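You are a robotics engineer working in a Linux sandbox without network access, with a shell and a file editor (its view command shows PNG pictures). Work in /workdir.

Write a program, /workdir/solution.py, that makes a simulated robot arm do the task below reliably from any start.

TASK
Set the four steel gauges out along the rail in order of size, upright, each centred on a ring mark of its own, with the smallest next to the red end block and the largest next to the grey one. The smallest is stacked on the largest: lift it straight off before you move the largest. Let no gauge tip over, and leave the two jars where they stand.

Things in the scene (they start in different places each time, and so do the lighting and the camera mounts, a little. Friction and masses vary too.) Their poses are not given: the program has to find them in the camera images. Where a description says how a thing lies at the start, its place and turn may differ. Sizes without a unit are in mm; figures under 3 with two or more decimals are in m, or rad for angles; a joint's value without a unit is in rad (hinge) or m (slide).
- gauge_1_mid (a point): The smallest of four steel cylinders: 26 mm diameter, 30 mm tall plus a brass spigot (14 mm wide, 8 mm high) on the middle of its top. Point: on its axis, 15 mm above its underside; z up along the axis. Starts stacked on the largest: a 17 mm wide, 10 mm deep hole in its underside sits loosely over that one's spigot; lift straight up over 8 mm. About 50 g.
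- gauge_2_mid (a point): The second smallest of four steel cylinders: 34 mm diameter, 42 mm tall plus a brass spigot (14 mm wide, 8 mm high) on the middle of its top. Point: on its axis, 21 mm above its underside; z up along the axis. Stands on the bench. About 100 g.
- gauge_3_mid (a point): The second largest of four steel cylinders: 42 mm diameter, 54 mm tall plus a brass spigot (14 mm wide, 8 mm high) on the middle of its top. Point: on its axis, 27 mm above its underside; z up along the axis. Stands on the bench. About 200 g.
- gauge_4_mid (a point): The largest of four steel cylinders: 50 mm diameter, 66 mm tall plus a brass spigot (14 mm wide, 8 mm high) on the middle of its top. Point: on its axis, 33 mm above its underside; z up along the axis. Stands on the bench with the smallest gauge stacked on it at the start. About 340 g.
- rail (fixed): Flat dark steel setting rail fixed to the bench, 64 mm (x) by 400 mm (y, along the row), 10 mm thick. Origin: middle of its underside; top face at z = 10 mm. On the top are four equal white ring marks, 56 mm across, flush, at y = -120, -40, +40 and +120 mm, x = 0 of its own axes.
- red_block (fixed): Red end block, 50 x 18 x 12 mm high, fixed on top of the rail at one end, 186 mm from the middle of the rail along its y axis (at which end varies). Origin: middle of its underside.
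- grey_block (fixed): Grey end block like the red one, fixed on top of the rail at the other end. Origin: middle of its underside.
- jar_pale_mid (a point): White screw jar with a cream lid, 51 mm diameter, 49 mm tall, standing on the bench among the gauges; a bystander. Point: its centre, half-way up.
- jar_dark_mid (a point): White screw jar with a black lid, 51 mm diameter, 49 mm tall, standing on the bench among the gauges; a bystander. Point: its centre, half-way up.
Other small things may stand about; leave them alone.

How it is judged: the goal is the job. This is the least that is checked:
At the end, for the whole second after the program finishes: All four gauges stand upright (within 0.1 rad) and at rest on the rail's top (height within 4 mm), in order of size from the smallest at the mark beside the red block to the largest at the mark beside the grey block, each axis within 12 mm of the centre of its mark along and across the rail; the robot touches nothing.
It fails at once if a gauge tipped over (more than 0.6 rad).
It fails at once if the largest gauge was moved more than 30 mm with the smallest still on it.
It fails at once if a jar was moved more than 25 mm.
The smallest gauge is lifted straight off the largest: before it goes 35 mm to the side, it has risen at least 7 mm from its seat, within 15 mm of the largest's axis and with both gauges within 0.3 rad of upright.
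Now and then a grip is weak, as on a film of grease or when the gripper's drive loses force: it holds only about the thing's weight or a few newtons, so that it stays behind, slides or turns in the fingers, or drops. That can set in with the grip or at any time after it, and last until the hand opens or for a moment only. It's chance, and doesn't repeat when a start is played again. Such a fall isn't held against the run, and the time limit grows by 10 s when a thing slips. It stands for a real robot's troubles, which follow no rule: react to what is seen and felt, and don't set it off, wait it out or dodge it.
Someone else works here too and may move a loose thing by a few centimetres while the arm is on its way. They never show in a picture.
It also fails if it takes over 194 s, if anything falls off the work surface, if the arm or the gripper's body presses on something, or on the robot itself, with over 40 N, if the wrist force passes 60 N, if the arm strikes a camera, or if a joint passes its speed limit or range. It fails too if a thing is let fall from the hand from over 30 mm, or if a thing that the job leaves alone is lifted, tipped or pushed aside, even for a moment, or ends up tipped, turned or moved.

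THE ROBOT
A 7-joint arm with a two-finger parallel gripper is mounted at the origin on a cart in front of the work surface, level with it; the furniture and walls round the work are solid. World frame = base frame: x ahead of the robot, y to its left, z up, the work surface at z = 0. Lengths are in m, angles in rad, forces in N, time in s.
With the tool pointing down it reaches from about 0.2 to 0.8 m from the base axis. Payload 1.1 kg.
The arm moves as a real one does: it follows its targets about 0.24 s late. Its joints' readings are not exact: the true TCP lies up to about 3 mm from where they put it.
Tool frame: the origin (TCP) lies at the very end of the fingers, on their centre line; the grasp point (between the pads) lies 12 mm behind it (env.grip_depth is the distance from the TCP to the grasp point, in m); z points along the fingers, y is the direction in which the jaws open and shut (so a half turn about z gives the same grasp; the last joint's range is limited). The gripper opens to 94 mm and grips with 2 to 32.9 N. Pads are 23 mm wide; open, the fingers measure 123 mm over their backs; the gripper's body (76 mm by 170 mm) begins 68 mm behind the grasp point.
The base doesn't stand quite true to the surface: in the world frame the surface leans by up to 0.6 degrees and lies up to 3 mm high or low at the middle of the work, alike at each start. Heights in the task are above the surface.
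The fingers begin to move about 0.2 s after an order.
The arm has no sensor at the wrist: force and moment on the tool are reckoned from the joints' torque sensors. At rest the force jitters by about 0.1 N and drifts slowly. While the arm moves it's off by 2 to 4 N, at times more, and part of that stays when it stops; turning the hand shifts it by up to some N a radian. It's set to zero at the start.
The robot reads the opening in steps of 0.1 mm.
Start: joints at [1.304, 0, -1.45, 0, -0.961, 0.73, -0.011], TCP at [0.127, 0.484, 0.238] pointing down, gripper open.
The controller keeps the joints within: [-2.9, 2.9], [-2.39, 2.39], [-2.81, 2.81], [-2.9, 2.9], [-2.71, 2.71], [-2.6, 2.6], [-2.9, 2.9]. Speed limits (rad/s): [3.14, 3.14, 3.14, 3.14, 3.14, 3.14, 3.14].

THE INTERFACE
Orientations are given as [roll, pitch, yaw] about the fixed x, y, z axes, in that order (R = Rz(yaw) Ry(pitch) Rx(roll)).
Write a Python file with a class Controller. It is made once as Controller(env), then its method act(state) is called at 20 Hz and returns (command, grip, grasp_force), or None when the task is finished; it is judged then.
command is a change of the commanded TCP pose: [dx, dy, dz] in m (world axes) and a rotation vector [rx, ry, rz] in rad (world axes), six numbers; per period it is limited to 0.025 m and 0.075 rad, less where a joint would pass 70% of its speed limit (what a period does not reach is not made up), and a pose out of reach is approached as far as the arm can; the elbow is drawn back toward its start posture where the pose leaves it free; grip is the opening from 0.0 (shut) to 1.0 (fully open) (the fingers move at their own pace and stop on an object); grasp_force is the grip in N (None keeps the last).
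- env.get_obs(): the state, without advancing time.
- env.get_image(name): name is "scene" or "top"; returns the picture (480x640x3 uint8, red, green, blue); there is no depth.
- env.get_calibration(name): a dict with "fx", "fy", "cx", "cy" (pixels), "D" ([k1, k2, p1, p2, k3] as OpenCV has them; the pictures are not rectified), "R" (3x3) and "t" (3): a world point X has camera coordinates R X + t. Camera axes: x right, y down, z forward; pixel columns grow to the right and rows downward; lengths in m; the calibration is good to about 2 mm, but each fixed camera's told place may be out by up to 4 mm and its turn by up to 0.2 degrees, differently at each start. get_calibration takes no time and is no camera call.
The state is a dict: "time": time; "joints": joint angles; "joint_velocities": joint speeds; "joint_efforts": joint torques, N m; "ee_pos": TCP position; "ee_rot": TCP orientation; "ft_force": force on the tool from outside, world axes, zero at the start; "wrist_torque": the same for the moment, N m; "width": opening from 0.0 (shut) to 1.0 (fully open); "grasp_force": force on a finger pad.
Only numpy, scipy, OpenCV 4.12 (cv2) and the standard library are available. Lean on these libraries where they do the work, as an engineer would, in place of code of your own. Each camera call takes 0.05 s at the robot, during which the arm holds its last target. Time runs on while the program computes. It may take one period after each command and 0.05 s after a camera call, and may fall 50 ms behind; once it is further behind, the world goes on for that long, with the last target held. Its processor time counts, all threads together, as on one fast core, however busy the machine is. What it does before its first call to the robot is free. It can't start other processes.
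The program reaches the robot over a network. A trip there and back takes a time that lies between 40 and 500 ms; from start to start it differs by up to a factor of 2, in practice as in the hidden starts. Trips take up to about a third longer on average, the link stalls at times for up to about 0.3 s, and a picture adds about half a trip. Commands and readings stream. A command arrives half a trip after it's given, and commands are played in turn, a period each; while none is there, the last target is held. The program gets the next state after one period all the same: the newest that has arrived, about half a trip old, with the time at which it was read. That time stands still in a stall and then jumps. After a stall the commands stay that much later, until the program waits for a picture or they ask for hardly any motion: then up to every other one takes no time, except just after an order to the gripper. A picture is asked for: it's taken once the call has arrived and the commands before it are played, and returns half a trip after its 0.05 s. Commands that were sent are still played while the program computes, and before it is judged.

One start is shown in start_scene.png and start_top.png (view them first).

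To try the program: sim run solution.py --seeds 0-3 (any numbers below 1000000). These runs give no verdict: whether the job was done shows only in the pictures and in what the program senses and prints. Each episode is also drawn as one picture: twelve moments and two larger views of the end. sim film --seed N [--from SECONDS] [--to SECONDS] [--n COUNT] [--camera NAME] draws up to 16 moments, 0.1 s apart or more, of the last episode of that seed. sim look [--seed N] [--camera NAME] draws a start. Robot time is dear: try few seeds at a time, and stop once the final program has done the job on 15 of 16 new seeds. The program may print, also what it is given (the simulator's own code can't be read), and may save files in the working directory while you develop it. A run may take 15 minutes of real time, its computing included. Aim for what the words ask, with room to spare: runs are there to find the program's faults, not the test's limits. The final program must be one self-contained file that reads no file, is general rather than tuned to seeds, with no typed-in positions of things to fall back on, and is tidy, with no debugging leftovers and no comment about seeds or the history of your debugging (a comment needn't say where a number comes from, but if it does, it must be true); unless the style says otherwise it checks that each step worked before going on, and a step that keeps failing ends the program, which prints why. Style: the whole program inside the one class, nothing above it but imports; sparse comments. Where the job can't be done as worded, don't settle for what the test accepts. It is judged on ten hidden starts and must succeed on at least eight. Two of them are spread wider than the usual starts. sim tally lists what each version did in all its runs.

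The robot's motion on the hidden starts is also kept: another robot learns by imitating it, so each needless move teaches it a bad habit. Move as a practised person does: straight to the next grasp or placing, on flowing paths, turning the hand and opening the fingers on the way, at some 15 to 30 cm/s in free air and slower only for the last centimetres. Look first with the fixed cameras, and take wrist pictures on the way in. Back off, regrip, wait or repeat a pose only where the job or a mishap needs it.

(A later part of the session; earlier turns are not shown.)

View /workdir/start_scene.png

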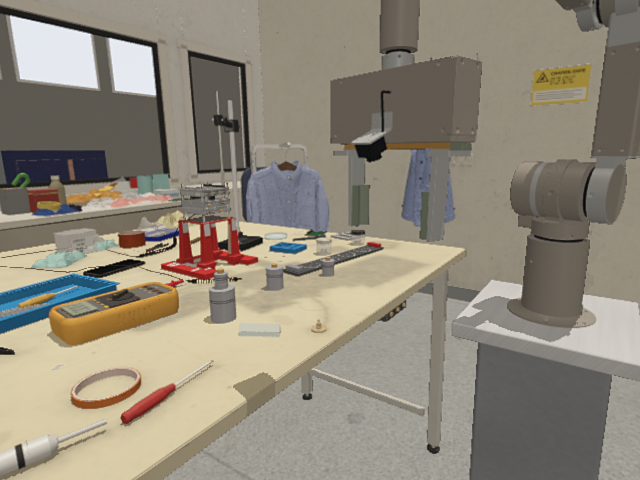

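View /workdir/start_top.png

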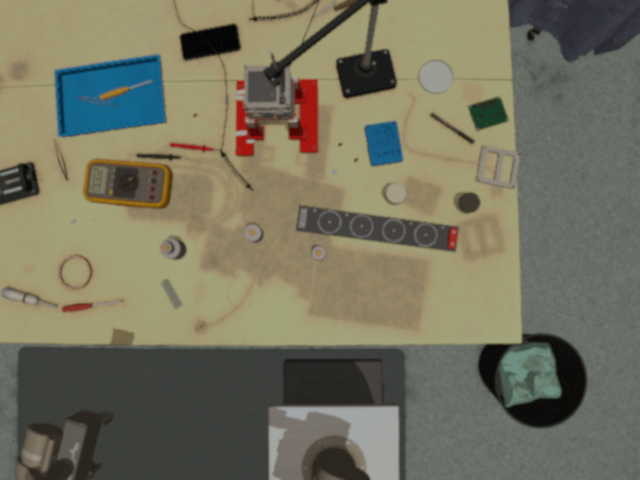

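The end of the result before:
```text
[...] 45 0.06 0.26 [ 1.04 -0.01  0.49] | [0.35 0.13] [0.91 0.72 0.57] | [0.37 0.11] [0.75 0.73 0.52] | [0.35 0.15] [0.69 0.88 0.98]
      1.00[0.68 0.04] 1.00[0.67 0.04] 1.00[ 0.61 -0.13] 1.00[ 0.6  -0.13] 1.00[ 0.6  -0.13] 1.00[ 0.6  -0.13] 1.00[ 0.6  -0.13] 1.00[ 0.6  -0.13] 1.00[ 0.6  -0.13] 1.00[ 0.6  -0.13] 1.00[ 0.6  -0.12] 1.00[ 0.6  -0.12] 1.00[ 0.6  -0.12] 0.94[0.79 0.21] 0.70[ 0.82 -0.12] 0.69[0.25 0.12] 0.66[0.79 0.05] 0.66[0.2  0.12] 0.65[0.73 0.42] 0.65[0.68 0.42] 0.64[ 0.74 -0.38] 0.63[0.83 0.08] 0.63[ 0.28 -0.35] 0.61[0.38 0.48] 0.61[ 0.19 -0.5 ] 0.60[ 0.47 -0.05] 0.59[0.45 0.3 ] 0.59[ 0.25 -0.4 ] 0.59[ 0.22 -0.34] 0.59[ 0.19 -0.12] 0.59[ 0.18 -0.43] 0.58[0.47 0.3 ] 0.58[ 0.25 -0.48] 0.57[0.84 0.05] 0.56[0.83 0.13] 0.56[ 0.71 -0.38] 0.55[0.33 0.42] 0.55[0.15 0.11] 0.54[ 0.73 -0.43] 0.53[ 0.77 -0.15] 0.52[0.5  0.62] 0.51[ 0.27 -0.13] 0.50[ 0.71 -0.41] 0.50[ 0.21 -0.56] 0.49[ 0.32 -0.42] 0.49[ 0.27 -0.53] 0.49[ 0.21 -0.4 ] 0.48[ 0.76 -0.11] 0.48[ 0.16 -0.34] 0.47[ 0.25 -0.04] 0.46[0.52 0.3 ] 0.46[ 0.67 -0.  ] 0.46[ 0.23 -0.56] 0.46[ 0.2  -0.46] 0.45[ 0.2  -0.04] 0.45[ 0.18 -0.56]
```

```bash
cd /workdir; cat per.py > exp.py; cat >> exp.py <<'E'

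    def __init__(self, env):
        import glob
        self.env=env; self.cal={c:env.get_calibration(c) for c in('top','scene')}
        self.log=[];self.pics=[];self.name='data/e%d.pkl'%len(glob.glob('data/e*.pkl'))
        self.state=env.get_obs()
        self.pos=self.state['ee_pos'].copy();self.yaw=self.state['ee_rot'][2]
        self.grip=1.;self.force=15;self.tag=''
        self.job=self.run()
    def save(self):
        import pickle
        pickle.dump(dict(log=self.log,pics=self.pics,cal=self.cal),open(self.name,'wb'))
    def act(self,state):
        self.state=state
        c=next(self.job,None)
        self.log.append(dict(state,cmd=np.r_[self.pos,self.yaw],grip=self.grip,tag=self.tag))
        if c is None: self.save()
        return c
    def pic(self,c):
        im=self.env.get_image(c);self.pics.append((c,im,self.env.get_obs(),self.tag));return im
    def step(self,pos,yaw):
        d=np.r_[pos-self.pos,0,0,yaw-self.yaw];self.pos=np.array(pos);self.yaw=yaw
        return d,self.grip,self.force
    def hold(self,n):
        for _ in range(n): yield self.step(self.pos,self.yaw)
    def line(self,p,yaw,v=.25):
        p0,y0=self.pos,self.yaw;n=int(max(np.linalg.norm(p-p0)/v*1.5,.4)*20)
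        for t in np.linspace(0,1,n+1)[1:]:
            s=t*t*(3-2*t);yield self.step(p0+(p-p0)*s,y0+(yaw-y0)*s)
    def run(self):
        im=self.pic('top');self.pic('scene');marks=self.find_marks(im);Y=self.yellowness(im);sp=self.find_spigots(Y)
        kinds=[[(.025,0,.066),(.013,.066,.096)],[(.017,0,.042)],[(.021,0,.054)]]
        _,a=linear_sum_assignment([[-self.outline_match(Y,s[:2],k) for s in sp] for k in kinds])
        at=[self.unproject('top',sp[j][:2],k[-1][2]+.007) for j,k in zip(a,kinds)];at.append(at[0])
        d=marks[3]-marks[0];yaw=np.arctan2(d[1],d[0])%np.pi-np.pi
        print(at,marks,yaw)
        for i in range(4):
            base=.066 if i==0 else 0;gz=[.01,.015,.018,.02][i]
            self.tag='go%d'%i;self.grip=(2*self.RADIUS[i]+.035)/.094
            yield from self.line(np.r_[at[i],.135],yaw)
            yield from self.line(np.r_[at[i],base+self.HEIGHT[i]+.03],yaw)
            yield from self.hold(8)
            self.pic('top');self.pic('scene');self.save()
            self.tag='down%d'%i
            yield from self.line(np.r_[at[i],base+gz],yaw,.1)
            yield from self.hold(6)
            self.tag='close%d'%i;self.grip=0
            yield from self.hold(25)
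            self.tag='lift%d'%i
            yield from self.line(np.r_[at[i],.11],yaw,.15)
            self.tag='carry%d'%i
            yield from self.line(np.r_[marks[i],.11],yaw)
            yield from self.line(np.r_[marks[i],gz+.025],yaw,.15)
            yield from self.hold(8)
            self.pic('scene');self.save()
            self.tag='touch%d'%i
            for k in range(24): yield self.step(self.pos-[0,0,.001],yaw)
            yield from self.hold(10)
            self.tag='open%d'%i;self.grip=(2*self.RADIUS[i]+.025)/.094
            yield from self.hold(15)
            self.tag='up%d'%i
            yield from self.line(np.r_[marks[i],.135],yaw,.15)
            self.save()
        yield from self.line(np.r_[.3,.3,.2],yaw)
        yield from self.hold(8)
        im=self.pic('top');self.pic('scene')
        for s in self.find_spigots(self.yellowness(im)):
            i=np.argmin(np.linalg.norm(marks-self.unproject('top',s[:2],.06),axis=1))
            print(i,s[2:],1000*(self.unproject('top',s[:2],.017+self.HEIGHT[i])-marks[i]))
E
sim run exp.py --seeds 0-1; ls pics
```

```text
seed 0: ran (59.26 s, 0.09 s of it while the program computed)
  peaks (forces smoothed over 0.04 s; joint_speed as a share of its limit): {'wrist_N': 32.57, 'joint_speed': 0.21}
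  printed:
    [array([ 0.5521798 , -0.11324697]), array([0.70360132, 0.07804921]), array([ 0.52698592, -0.30365246]), array([ 0.5521798 , -0.11324697])] [[ 0.38756103 -0.25155873]
     [ 0.40456509 -0.17338673]
     [ 0.42156916 -0.09521472]
     [ 0.43857322 -0.01704272]] -1.7849810095465397
    3 [0.39634791 0.10175243] [ 6.77316032 -0.06846769]
    2 [0.35635835 0.12836434] [ 6.60047492 -1.73531078]
    1 [0.34338433 0.12742983] [ 4.9722118  -1.32940896]
    0 [0.3841942 0.1195963] [ 4.71648544 -1.45304639]
seed 1: ran (57.65 s, 0.09 s of it while the program computed)
  peaks (forces smoothed over 0.04 s; joint_speed as a share of its limit): {'wrist_N': 37.65, 'joint_speed': 0.22}
  printed:
    [array([0.59052079, 0.14586867]), array([0.56915767, 0.37821947]), array([0.62176061, 0.04974388]), array([0.59052079, 0.14586867])] [[ 0.4493205  -0.1029914 ]
     [ 0.4412996  -0.02339451]
     [ 0.4332787   0.05620239]
     [ 0.4252578   0.13579928]] -1.4703663237499136
    0 [0.32214886 0.16789116] [0.7167473  0.01051788]
    1 [0.33327538 0.17312227] [0.91063068 0.28586781]
    2 [0.35350358 0.15129514] [0.85503904 0.43320122]
    3 [0.34782395 0.15874901] [ 0.84457518 -0.10357086]
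seed 0 drawn, picture: /workdir/pics/film_8_0.png
seed 1 drawn, picture: /workdir/pics/film_8_1.png
2 run
S.png
T.png
film_8_0.png
film_8_1.png
look_1.png
look_2.png
look_3.png
```

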